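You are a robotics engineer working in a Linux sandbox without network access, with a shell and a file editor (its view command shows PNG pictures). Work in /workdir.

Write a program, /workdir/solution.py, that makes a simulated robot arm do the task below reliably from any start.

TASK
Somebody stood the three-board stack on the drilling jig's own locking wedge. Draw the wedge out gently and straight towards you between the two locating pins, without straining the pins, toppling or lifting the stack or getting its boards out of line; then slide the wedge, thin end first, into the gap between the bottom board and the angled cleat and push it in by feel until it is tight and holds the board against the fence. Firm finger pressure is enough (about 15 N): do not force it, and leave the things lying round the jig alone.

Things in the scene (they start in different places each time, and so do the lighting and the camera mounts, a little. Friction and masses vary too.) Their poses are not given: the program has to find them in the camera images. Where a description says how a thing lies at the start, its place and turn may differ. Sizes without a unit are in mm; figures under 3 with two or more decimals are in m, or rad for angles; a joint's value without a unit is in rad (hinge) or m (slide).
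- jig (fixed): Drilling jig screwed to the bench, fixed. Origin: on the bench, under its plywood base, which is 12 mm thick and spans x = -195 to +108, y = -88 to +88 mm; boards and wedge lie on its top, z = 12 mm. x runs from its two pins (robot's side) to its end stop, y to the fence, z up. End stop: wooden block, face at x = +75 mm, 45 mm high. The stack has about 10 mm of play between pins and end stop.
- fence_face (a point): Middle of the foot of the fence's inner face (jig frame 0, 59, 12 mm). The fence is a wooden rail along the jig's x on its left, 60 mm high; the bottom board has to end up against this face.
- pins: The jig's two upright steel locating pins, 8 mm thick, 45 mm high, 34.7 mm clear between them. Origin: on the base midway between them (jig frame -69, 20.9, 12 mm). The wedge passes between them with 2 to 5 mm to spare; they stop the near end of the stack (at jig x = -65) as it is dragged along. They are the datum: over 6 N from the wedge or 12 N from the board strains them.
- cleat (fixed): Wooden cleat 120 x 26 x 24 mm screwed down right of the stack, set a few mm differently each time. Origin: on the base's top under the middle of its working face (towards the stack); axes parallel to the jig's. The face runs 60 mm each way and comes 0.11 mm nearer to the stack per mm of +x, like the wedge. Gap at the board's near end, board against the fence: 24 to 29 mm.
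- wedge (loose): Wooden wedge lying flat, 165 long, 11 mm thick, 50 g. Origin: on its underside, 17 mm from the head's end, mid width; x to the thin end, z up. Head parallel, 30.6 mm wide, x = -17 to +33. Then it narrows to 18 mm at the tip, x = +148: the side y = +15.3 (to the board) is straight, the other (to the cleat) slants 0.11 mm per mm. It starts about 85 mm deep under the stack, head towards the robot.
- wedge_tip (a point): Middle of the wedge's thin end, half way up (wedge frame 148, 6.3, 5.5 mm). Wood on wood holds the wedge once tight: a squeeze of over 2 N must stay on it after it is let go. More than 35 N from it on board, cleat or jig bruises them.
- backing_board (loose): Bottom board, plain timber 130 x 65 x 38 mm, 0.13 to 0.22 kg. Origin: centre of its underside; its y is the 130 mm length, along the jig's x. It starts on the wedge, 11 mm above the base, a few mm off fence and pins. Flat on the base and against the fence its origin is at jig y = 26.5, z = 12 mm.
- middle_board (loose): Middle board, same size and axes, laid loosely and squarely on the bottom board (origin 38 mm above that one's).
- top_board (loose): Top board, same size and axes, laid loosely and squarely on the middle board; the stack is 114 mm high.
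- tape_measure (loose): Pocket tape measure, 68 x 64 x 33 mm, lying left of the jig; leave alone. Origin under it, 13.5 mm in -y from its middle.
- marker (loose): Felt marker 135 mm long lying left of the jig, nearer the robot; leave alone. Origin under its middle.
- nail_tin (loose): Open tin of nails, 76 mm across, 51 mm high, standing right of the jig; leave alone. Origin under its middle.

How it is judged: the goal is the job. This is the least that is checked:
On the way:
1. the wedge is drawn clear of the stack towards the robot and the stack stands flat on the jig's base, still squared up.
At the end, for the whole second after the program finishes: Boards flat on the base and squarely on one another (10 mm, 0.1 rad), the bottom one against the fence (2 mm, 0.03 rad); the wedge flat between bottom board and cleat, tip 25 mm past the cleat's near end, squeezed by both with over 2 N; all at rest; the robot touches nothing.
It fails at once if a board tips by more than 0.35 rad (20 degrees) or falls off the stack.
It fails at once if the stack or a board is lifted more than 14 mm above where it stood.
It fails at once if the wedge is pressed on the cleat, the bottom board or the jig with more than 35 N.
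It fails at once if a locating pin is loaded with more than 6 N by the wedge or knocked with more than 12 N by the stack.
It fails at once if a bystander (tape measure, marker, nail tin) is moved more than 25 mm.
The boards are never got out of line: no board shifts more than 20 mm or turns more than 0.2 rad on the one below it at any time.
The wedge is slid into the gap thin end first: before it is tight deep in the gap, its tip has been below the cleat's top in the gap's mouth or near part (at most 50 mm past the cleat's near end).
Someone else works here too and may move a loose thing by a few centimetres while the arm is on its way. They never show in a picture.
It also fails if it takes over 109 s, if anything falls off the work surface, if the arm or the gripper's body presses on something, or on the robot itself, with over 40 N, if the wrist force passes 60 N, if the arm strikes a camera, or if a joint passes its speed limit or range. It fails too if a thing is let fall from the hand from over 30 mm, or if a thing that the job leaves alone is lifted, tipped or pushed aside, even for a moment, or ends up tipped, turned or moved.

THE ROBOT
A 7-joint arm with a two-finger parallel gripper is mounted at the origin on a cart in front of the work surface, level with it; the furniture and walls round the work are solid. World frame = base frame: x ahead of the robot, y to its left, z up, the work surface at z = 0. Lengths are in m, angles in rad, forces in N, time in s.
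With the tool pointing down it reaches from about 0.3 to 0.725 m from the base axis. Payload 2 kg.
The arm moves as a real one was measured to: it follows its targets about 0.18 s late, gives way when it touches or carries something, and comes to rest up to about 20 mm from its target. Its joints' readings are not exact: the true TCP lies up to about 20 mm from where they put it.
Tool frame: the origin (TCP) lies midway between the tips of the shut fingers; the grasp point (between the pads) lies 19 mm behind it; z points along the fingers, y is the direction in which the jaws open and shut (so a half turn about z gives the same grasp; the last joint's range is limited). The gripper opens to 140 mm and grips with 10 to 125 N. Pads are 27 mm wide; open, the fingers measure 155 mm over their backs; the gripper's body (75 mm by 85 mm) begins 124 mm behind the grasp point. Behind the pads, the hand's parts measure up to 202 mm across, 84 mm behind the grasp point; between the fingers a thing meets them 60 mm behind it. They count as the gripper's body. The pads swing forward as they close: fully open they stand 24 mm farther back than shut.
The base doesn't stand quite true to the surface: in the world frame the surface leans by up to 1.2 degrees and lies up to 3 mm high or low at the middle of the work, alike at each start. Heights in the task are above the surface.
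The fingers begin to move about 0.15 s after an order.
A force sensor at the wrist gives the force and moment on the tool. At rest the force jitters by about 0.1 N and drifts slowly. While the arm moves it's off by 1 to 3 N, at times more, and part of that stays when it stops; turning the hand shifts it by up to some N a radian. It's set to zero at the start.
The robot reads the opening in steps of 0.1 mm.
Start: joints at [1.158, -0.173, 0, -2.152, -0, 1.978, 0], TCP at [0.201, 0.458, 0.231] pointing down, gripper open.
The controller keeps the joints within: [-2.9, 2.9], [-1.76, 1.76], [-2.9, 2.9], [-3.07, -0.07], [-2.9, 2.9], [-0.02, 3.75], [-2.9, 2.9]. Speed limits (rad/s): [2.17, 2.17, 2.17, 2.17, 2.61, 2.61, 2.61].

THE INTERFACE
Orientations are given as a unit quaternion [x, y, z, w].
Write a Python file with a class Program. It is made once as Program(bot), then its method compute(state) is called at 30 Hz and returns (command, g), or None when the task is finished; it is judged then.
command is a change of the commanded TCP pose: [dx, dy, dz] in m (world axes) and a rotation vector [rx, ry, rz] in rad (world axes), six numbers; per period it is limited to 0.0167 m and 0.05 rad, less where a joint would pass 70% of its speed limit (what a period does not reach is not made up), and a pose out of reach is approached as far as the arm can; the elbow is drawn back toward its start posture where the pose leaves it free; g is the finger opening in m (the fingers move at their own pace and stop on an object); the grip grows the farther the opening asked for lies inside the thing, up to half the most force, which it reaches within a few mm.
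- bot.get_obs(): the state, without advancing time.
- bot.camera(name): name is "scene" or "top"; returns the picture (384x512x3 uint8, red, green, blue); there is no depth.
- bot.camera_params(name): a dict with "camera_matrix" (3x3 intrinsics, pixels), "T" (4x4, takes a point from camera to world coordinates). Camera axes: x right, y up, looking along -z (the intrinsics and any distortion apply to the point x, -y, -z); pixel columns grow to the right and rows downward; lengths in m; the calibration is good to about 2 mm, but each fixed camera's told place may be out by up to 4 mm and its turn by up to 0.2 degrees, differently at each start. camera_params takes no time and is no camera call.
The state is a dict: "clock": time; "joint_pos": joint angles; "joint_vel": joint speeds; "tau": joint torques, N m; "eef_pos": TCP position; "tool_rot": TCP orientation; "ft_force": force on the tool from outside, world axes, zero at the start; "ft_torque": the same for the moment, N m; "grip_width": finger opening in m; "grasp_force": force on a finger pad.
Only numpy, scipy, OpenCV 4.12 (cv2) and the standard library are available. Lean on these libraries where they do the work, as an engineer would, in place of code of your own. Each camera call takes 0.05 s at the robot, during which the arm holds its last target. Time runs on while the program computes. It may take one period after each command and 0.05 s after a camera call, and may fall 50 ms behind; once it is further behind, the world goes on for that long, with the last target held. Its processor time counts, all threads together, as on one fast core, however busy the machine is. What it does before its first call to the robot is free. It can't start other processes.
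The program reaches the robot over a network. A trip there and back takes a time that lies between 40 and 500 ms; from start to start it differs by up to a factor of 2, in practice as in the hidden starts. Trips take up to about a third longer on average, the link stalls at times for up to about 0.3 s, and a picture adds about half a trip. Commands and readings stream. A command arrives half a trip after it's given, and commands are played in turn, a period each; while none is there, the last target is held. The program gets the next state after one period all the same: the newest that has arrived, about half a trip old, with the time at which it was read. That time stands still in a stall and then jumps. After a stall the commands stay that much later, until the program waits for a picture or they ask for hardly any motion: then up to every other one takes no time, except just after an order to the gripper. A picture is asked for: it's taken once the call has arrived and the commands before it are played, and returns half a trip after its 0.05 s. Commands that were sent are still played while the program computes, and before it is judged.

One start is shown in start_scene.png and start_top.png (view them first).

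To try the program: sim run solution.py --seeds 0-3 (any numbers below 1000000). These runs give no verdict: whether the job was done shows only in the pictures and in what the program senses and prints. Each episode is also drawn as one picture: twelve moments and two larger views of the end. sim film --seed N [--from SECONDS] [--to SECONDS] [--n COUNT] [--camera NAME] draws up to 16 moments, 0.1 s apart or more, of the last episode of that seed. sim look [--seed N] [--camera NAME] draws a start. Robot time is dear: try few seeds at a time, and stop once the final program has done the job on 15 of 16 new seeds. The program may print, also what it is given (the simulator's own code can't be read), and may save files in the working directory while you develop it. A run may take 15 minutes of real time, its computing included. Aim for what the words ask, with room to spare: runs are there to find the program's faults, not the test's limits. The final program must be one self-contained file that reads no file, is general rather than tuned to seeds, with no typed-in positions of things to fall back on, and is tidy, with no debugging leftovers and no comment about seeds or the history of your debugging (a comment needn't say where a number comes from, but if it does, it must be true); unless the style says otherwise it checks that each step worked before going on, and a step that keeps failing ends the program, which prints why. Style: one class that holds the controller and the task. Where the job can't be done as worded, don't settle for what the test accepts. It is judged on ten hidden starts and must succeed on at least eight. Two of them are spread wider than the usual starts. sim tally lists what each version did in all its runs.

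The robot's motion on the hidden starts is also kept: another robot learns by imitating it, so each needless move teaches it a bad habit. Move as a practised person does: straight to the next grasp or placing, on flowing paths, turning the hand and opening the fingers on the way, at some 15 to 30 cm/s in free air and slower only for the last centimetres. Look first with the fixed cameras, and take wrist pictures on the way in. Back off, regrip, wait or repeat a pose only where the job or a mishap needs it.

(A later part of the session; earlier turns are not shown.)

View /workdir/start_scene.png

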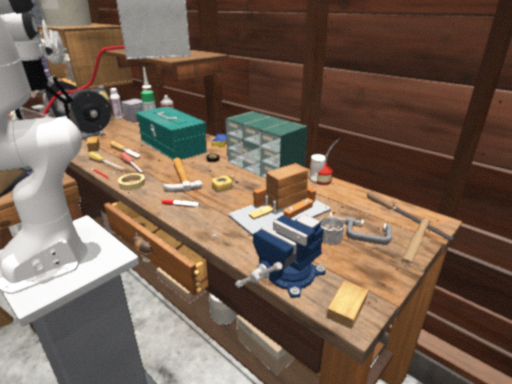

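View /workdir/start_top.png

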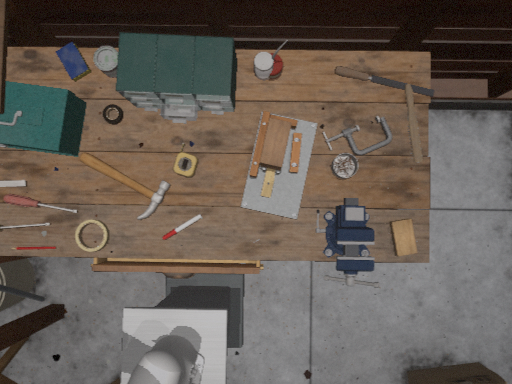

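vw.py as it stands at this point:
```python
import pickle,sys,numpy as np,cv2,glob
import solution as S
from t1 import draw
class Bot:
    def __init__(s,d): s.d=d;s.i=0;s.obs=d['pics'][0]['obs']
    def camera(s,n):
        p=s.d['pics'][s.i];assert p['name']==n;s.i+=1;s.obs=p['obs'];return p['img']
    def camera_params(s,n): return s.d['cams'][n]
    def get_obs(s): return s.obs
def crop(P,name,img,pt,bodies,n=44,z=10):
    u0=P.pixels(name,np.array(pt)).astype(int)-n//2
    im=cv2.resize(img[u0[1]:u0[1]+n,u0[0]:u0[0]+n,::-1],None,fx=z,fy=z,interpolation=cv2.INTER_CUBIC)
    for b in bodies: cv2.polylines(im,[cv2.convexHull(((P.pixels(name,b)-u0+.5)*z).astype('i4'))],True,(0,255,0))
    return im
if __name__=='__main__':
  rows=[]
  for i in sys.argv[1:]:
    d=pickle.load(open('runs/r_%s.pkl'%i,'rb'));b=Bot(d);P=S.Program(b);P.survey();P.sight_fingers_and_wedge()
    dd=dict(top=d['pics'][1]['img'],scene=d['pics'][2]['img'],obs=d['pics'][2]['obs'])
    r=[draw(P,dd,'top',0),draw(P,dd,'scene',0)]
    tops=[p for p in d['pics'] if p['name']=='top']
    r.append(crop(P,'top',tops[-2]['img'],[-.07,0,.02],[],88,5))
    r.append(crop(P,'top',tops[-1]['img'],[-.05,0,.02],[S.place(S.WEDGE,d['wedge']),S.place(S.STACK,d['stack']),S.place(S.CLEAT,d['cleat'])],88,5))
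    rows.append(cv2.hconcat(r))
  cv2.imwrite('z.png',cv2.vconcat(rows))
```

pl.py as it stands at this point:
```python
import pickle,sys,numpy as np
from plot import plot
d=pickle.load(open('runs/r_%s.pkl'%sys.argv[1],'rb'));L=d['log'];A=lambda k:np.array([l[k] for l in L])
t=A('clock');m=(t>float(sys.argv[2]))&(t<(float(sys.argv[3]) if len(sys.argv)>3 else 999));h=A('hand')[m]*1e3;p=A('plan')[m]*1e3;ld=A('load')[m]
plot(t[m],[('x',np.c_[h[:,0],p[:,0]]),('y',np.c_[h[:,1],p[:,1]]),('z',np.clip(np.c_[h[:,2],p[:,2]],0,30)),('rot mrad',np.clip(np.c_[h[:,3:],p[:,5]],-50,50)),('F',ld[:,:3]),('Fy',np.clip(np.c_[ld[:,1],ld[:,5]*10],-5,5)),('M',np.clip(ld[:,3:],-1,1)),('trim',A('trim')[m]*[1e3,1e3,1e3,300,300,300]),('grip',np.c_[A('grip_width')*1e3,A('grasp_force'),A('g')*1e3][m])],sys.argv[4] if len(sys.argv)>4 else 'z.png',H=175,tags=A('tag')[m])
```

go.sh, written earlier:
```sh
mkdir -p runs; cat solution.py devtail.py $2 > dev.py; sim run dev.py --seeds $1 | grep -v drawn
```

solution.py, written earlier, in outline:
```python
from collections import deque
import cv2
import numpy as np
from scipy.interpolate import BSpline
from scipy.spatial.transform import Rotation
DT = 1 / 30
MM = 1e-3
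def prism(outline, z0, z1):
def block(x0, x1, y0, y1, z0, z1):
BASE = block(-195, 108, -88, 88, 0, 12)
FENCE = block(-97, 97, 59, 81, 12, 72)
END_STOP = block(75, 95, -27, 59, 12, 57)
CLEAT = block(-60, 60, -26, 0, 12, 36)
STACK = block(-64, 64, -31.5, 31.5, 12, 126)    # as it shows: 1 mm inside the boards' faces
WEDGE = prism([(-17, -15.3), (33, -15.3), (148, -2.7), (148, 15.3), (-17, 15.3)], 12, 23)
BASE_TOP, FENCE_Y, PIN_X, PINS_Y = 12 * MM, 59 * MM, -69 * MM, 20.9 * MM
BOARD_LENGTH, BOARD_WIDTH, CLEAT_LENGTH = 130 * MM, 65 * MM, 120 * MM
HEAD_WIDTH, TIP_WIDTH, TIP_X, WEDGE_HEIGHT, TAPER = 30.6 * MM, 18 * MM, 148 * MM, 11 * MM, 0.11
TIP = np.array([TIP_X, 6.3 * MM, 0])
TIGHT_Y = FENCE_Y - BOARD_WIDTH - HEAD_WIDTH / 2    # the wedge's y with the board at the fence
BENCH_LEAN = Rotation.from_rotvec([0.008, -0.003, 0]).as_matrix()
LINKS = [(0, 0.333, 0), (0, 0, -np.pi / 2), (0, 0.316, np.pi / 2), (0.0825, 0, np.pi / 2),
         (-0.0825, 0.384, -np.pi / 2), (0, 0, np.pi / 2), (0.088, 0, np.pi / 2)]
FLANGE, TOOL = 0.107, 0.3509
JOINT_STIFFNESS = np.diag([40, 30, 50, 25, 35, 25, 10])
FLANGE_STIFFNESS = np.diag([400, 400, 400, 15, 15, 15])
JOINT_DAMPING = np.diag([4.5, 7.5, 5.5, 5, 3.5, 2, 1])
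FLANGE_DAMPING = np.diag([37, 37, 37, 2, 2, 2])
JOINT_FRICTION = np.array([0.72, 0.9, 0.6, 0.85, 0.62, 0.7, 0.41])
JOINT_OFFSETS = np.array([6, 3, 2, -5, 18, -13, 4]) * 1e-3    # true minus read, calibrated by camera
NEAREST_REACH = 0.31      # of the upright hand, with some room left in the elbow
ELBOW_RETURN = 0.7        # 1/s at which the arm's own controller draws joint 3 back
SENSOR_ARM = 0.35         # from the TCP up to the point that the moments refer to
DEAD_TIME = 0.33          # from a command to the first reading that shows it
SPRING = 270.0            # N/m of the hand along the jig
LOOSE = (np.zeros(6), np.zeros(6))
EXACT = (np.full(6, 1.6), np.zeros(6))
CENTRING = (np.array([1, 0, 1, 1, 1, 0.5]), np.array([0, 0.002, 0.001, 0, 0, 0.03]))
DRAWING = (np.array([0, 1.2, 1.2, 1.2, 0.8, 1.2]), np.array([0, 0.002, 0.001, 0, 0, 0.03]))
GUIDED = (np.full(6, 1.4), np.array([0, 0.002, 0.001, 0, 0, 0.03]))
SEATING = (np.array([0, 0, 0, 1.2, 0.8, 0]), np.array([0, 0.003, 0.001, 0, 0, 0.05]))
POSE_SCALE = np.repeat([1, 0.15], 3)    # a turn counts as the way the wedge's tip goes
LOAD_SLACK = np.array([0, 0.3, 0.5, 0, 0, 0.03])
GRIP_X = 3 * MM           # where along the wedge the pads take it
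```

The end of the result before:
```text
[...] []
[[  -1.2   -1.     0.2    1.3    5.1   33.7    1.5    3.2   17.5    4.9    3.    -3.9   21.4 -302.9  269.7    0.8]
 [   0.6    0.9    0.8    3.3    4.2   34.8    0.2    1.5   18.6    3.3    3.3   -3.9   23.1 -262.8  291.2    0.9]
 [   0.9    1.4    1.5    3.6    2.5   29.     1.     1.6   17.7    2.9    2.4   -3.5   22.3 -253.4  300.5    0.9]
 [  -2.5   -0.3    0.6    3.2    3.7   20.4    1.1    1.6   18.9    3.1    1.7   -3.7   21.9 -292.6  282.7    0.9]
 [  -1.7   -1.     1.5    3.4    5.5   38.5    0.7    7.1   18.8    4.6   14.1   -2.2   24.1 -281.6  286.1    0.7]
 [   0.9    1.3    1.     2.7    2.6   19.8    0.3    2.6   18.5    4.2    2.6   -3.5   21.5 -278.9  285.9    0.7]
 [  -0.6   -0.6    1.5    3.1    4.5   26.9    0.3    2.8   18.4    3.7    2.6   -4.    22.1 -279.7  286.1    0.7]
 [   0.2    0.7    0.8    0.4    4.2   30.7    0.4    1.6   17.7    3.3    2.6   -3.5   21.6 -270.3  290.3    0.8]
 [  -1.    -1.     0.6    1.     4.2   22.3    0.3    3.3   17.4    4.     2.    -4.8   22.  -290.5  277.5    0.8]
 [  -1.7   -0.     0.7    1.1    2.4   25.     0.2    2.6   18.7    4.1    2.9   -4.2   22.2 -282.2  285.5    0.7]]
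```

```bash
cd /workdir; cat > summ.py <<'E'
import pickle,glob,sys,os,numpy as np
np.set_printoptions(suppress=True,precision=1,linewidth=220)
for f in sorted(glob.glob('runs/r_*'),key=os.path.getmtime)[-int(sys.argv[1]):]:
    d=pickle.load(open(f,'rb'));L=d['log'];A=lambda k:np.array([l[k] for l in L]);tag=A('tag');h=A('hand')*1e3;ld=A('load');t=A('clock')
    T=lambda s:np.array([s in x for x in tag]);g=T('grip_w')&(A('grasp_force')<3);c=T('grip_w')&(h[:,2]<20);dr=T('draw_w')&(h[:,0]>-215);e=T('enter');p=T('push')
    hx=h[dr,0];tt=t[dr];v=max((np.interp(tt,tt,hx)-np.interp(tt+.3,tt,hx))/.3)
    print(f[7:16],'zmin %.1f | grip Fy %.1f Fz %.1f | draw Fx %.1f Fy %.1f Mz %.2f Fz %.1f..%.1f dy %.1f..%.1f dz %.1f v %.0f | entry F %.1f | push %.1f Fy %.1f | q4 %.2f T %.1f'%(h[g,2].min(),np.abs(ld[c&(A('grip_width')<.045),1]).max(),ld[c,2].max(),ld[dr,0].max(),np.abs(ld[dr,1]).max(),np.abs(ld[dr,5]).max(),ld[dr,2].min(),ld[dr,2].max(),(h[dr,1]-h[dr,1][0]).min(),(h[dr,1]-h[dr,1][0]).max(),(h[dr,2]-h[dr,2][0]).max(),v,np.abs(ld[e,:2]).max(),-ld[:,0].min(),np.abs(ld[p,1]).max(),A('joint_pos')[:,3].min(),t[-1]))
E
bash go.sh 6-11; python summ.py 6
```

```text
seed 6: ran (23.88 s, 0.32 s of it while the program computed)
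  peaks (forces smoothed over 0.04 s; joint_speed as a share of its limit): {'wrist_N': 14.84, 'joint_speed': 0.37}
  printed:
    fingers True [ 0.4 -1.9  5.1] [14, 23] wedge [-125.1   19.2   18. ] stack [-0.4 25.9  3.5 11. ]
    first contact: true-planned y 0.5 hand [ 2.7  0.1 15.8  3.4 -1.4 -4.3]
    held [-2.7  0.   0. ] -> [-3.6  0.2  0. ] stack [-1.5 25.8  0.8 -0. ] side [ 6.1 25.8  0.8 -0.4] 37 n 51 52 clearance 6.4
    depth vs expected 0.1, y -21.9 yaw 0.9 load [-14.2   0.1   4.6   0.4  44.5  -0.2]
    The wedge is tight and holds the board against the fence.
    id 4461_2856 jig [ 559.2 -196.6 -437.5    3.3] cleat [  1.9 -24.6 109.6] stack [-0.7 26.2  8.5  0. ] wedge [-140.7  -21.9   11.2]
seed 7: ran (23.93 s, 0.12 s of it while the program computed)
  peaks (forces smoothed over 0.04 s; joint_speed as a share of its limit): {'wrist_N': 14.1, 'joint_speed': 0.34}
  printed:
    fingers True [-0.   1.7  2.3] [13, 24] wedge [-127.9   19.7    7.1] stack [ 4.4 21.8 -0.2 11. ]
    first contact: true-planned y 0.1 hand [ 2.6  0.2 15.2  2.5 -1.2 -3.7]
    held [-2.6  0.   0. ] -> [-3.1 -0.2  5.1] stack [ 0.8 22.1 -5.1  0. ] side [ 0.6 22.1 -5.1  2. ] 36 n 53 53 clearance 2.9
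    depth vs expected 1.5, y -22.1 yaw -0.3 load [-14.1   0.5   3.6   1.8  44.   -0.3]
    The wedge is tight and holds the board against the fence.
    id 4637_2551 jig [ 571.4 -307.6 -511.4   -0.2] cleat [  1.5 -24.4 109.7] stack [ 1.5 23.   3.7  0. ] wedge [-141.7  -21.6    2. ]
seed 8: ran (25.18 s, 0.33 s of it while the program computed)
  peaks (forces smoothed over 0.04 s; joint_speed as a share of its limit): {'wrist_N': 15.03, 'joint_speed': 0.32}
  printed:
    fingers True [-1.8 -1.   3.5] [14, 23] wedge [-130.7   20.2   -4.2] stack [ 2.4 23.9  2.  11. ]
    first contact: true-planned y 0.5 hand [ 3.   0.2 15.3  2.8 -2.  -2.7]
    held [-3.  0.  0.] -> [-3.7  1.2 -1.7] stack [ 1.  25.   9.1  0. ] side [ 8.5 25.   9.1 -0.6] 45 n 52 50 clearance 6.1
    depth vs expected 0.2, y -21.2 yaw -1.6 load [-14.    0.2   3.4   0.7  42.7  -0.4]
    The wedge is tight and holds the board against the fence.
    id 4363_2589 jig [ 644.5 -232.2 -283.7    2.5] cleat [  1.8 -25.6 109.8] stack [ 1.5 27.1  0.1  0. ] wedge [-132.   -21.2    2.3]
seed 9: ran (24.63 s, 0.37 s of it while the program computed)
  peaks (forces smoothed over 0.04 s; joint_speed as a share of its limit): {'wrist_N': 15.64, 'joint_speed': 0.31}
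  printed:
    fingers True [3.4 3.  5.8] [13, 28] wedge [-131.    20.    -5.6] stack [ 2.4 25.2 11.3 11. ]
    centred hand [ 3.2 -0.6 16.6 -0.3 -3.6  0.6]
    held [-3.2  0.   0. ] -> [-4.1  1.4 -0.9] stack [ 0.3 24.5  6.9  0. ] side [ 8.4 24.5  6.9  1.2] 45 n 44 44 clearance 3.5
    depth vs expected 0.5, y -21.1 yaw -0.9 load [-14.    0.4   1.7   1.3  44.3  -0.4]
    The wedge is tight and holds the board against the fence.
    id 4337_2723 jig [ 696.4 -272.5 -287.6    4.4] cleat [  0.6 -23.4 109.7] stack [ 0.9 25.9 12.2  0. ] wedge [-153.6  -22.2   12.2]
seed 10: ran (25.46 s, 0.37 s of it while the program computed)
  peaks (forces smoothed over 0.04 s; joint_speed as a share of its limit): {'wrist_N': 16.07, 'joint_speed': 0.31}
  printed:
    fingers True [-2.   1.3  2.6] [11, 22] wedge [-125.9   19.3    7.1] stack [ 5.5 24.6 10.1 11. ]
    first contact: true-planned y 0.9 hand [ 3.  -0.8 15.8  0.1 -3.6  0.2]
    held [-3.  0.  0.] -> [-3.2  1.5  3.7] stack [ 0.2 24.7  5.   0. ] side [ 4.6 24.7  5.  -0.1] 46 n 48 45 clearance 5.6
    depth vs expected 3.2, y -21.3 yaw 1.6 load [-14.2   0.2   2.    0.8  45.2   0. ]
    The wedge is tight and holds the board against the fence.
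    id 4498_2690 jig [ 686.8 -246.2 -526.4    1.3] cleat [ -0.3 -25.2 109.6] stack [ 0.5 25.8  4.6 -0. ] wedge [-135.4  -21.5    0.2]
seed 11: ran (24.17 s, 0.26 s of it while the program computed)
  peaks (forces smoothed over 0.04 s; joint_speed as a share of its limit): {'wrist_N': 14.78, 'joint_speed': 0.32}
  printed:
    fingers True [-5.1 -4.3  4. ] [15, 23] wedge [-122.8   20.4    1.9] stack [ 4.2 23.4  6.1 11. ]
    first contact: true-planned y 0.4 hand [ 2.4  0.  15.2  2.4  0.2 -3.7]
    held [-2.4  0.   0. ] -> [-2.1  0.2  5.7] stack [ 0.1 24.2  1.1  0. ] side [ 7.4 24.2  1.1  1.1] 37 n 52 54 clearance 3.5
    depth vs expected 1.8, y -22.0 yaw 2.1 load [-14.1   0.3   3.5   1.2  43.7  -0.1]
    The wedge is tight and holds the board against the fence.
    id 4395_2675 jig [ 586.7 -278.5 -569.6    0.7] cleat [ -1.1 -23.2 109.6] stack [ 0.7 26.  -0.3  0. ] wedge [-155.5  -21.2   -9.1]
6 run
4637_2551 zmin 15.0 | grip Fy 0.7 Fz 6.2 | draw Fx 11.4 Fy 0.6 Mz 0.20 Fz -2.8..6.5 dy -0.3..1.5 dz 1.0 v 52 | entry F 0.7 | push 14.3 Fy 1.0 | q4 -2.77 T 22.2
4461_2856 zmin 15.6 | grip Fy 0.6 Fz 3.0 | draw Fx 9.4 Fy 0.7 Mz 0.23 Fz -2.1..4.1 dy -0.8..1.6 dz 1.1 v 42 | entry F 0.6 | push 14.6 Fy 0.7 | q4 -2.85 T 21.9
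4363_2589 zmin 15.0 | grip Fy 0.5 Fz 2.9 | draw Fx 7.1 Fy 0.5 Mz 0.15 Fz -1.4..3.6 dy -0.2..1.5 dz 1.6 v 43 | entry F 0.7 | push 15.3 Fy 1.5 | q4 -2.72 T 23.3
4337_2723 zmin 16.3 | grip Fy 0.3 Fz 1.3 | draw Fx 7.9 Fy 0.3 Mz 0.08 Fz -0.8..3.7 dy -0.2..0.8 dz 1.0 v 54 | entry F 0.6 | push 15.8 Fy 1.0 | q4 -2.66 T 22.8
4395_2675 zmin 14.9 | grip Fy 0.8 Fz 2.5 | draw Fx 7.7 Fy 0.9 Mz 0.19 Fz -1.8..5.2 dy -0.8..1.4 dz 1.0 v 50 | entry F 0.7 | push 14.7 Fy 1.1 | q4 -2.74 T 22.2
4498_2690 zmin 15.5 | grip Fy 0.5 Fz 2.1 | draw Fx 8.3 Fy 0.5 Mz 0.13 Fz -0.9..3.4 dy -1.8..1.5 dz 1.6 v 48 | entry F 0.6 | push 15.9 Fy 1.0 | q4 -2.61 T 23.7
```

```bash
cd /workdir; cat > a12.py <<'E'
import pickle,glob,numpy as np,cv2,sys,os
import solution as S
from vw import Bot
rows=[]
for i in sys.argv[1:]:
    d=pickle.load(open('runs/r_%s.pkl'%i,'rb'));b=Bot(d);P=S.Program(b);P.survey();P.sight_fingers_and_wedge();r=[]
    X,Z=np.meshgrid(np.arange(-.1,.1,.0005),np.arange(.15,0,-.0005))
    for p in [p for p in d['pics'] if p['name']=='scene'][:2]:
        im=S.sample(p['img'],P.pixels('scene',np.stack([X,0*X-.008,Z],-1)),cv2.INTER_CUBIC)[...,::-1].copy()
        for x in (-65,65):cv2.line(im,(200+2*x,0),(200+2*x,300),(0,255,0))
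        r.append(im)
    X,Y=np.meshgrid(np.arange(-.1,.1,.0005),np.arange(.1,-.05,-.0005));T=[p for p in d['pics'] if p['name']=='top']
    for p,z in ((T[0],.137),(T[-1],.126)):
        im=S.sample(p['img'],P.pixels('top',np.stack([X,Y,0*X+z],-1)),cv2.INTER_CUBIC)[...,::-1].copy();cv2.rectangle(im,(70,200-118),(330,212),(0,255,0));r.append(im)
    rows.append(cv2.hconcat(r))
cv2.imwrite('z.png',cv2.vconcat(rows))
E
python a12.py 4363_2589 4337_2723 4395_2675 4461_2856 4637_2551; python pl.py 4363_2589 7 14 z0.png
```

View /workdir/z.png

View /workdir/z0.png

```text
Traceback (most recent call last):
  File "/workdir/a12.py", line 15, in <module>
    rows.append(cv2.hconcat(r))
                ~~~~~~~~~~~^^^
cv2.error: OpenCV(4.12.0) /io/opencv/modules/core/src/matrix_operations.cpp:64: error: (-215:Assertion failed) src[i].dims <= 2 && src[i].rows == src[0].rows && src[i].type() == src[0].type() in function 'hconcat'
```

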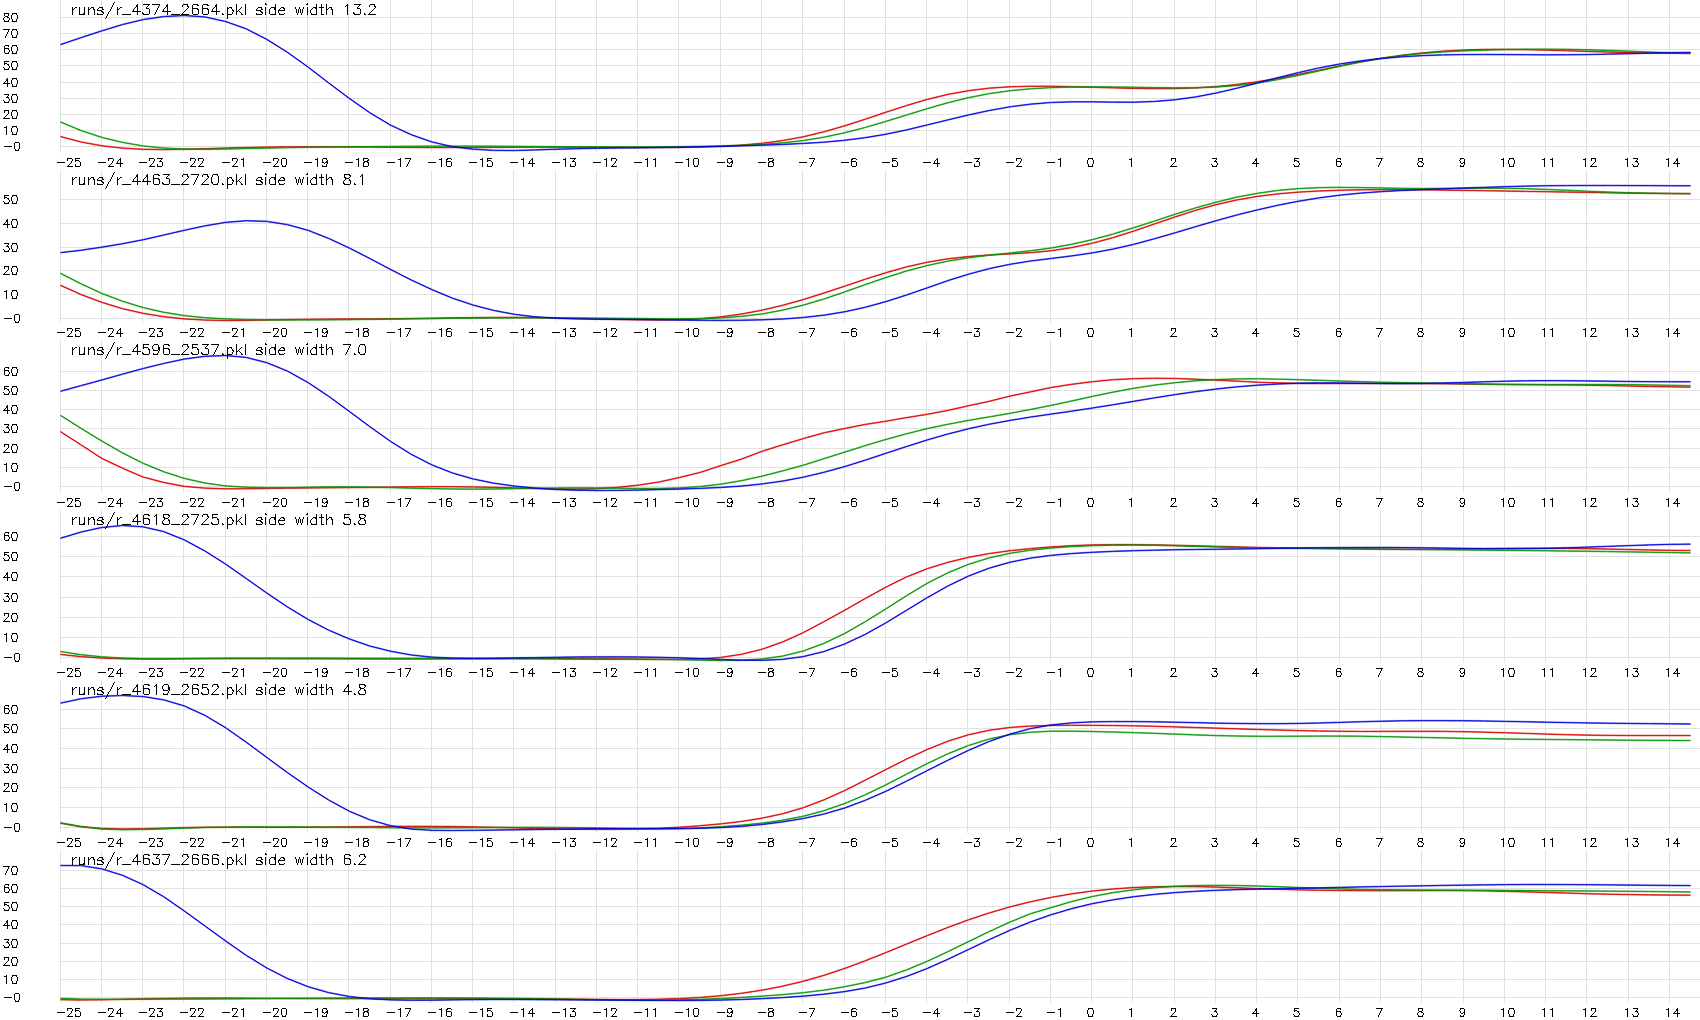

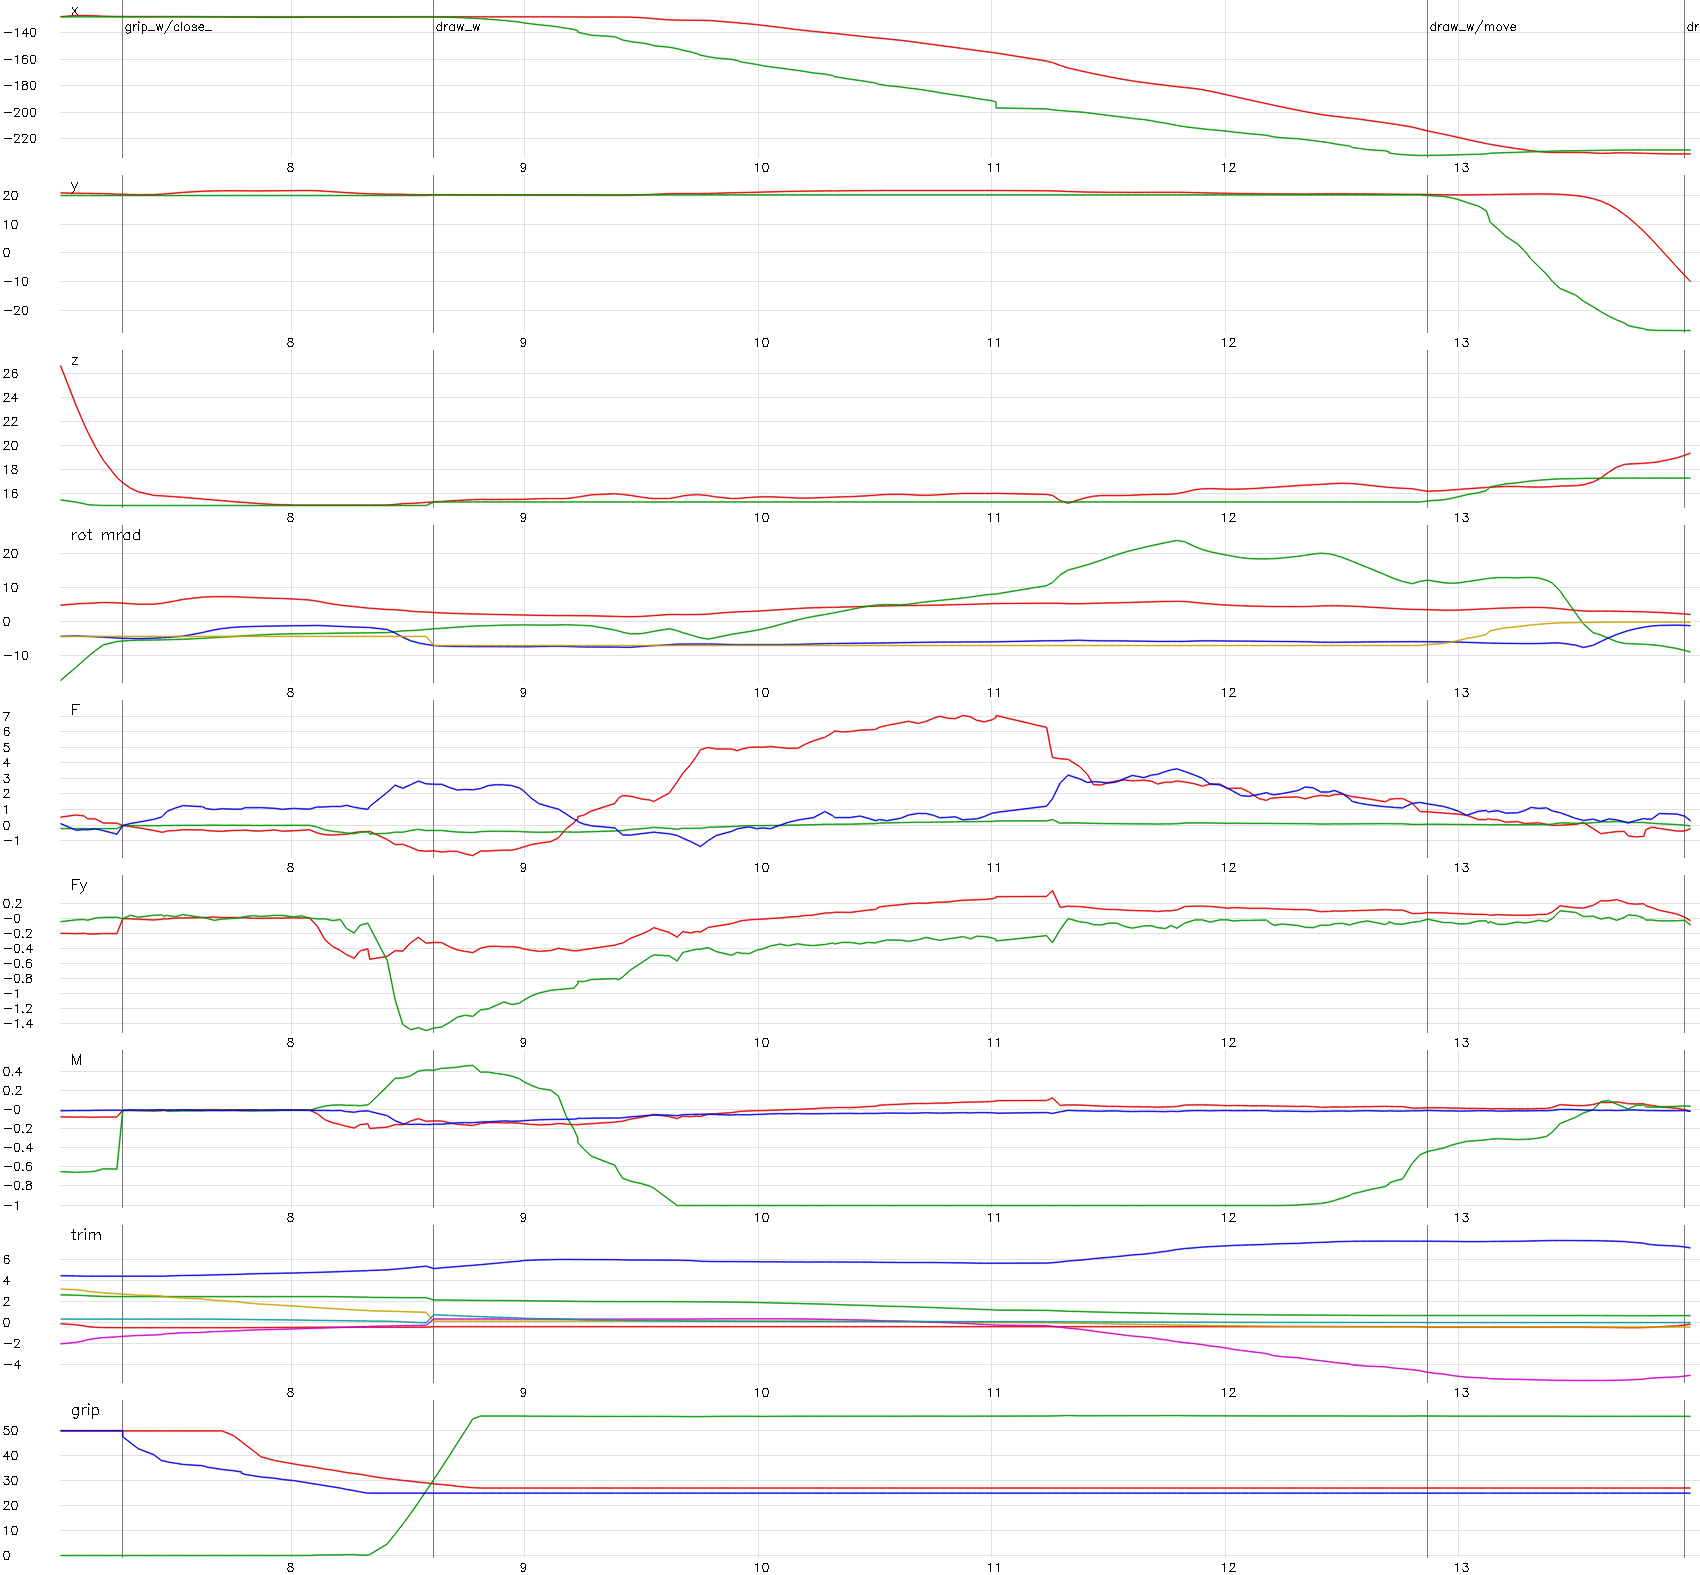

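```bash
cd /workdir; sed -i 's/cv2.hconcat(r))/cv2.hconcat([x[:300,:400] for x in r]))/' a12.py; python a12.py 4363_2589 4337_2723 4395_2675 4461_2856 4637_2551; sim film --seed 8 --from 10.8 --to 13.8 --n 16
```

View /workdir/z.png

```text
picture: /workdir/pics/part_0_8.png
```

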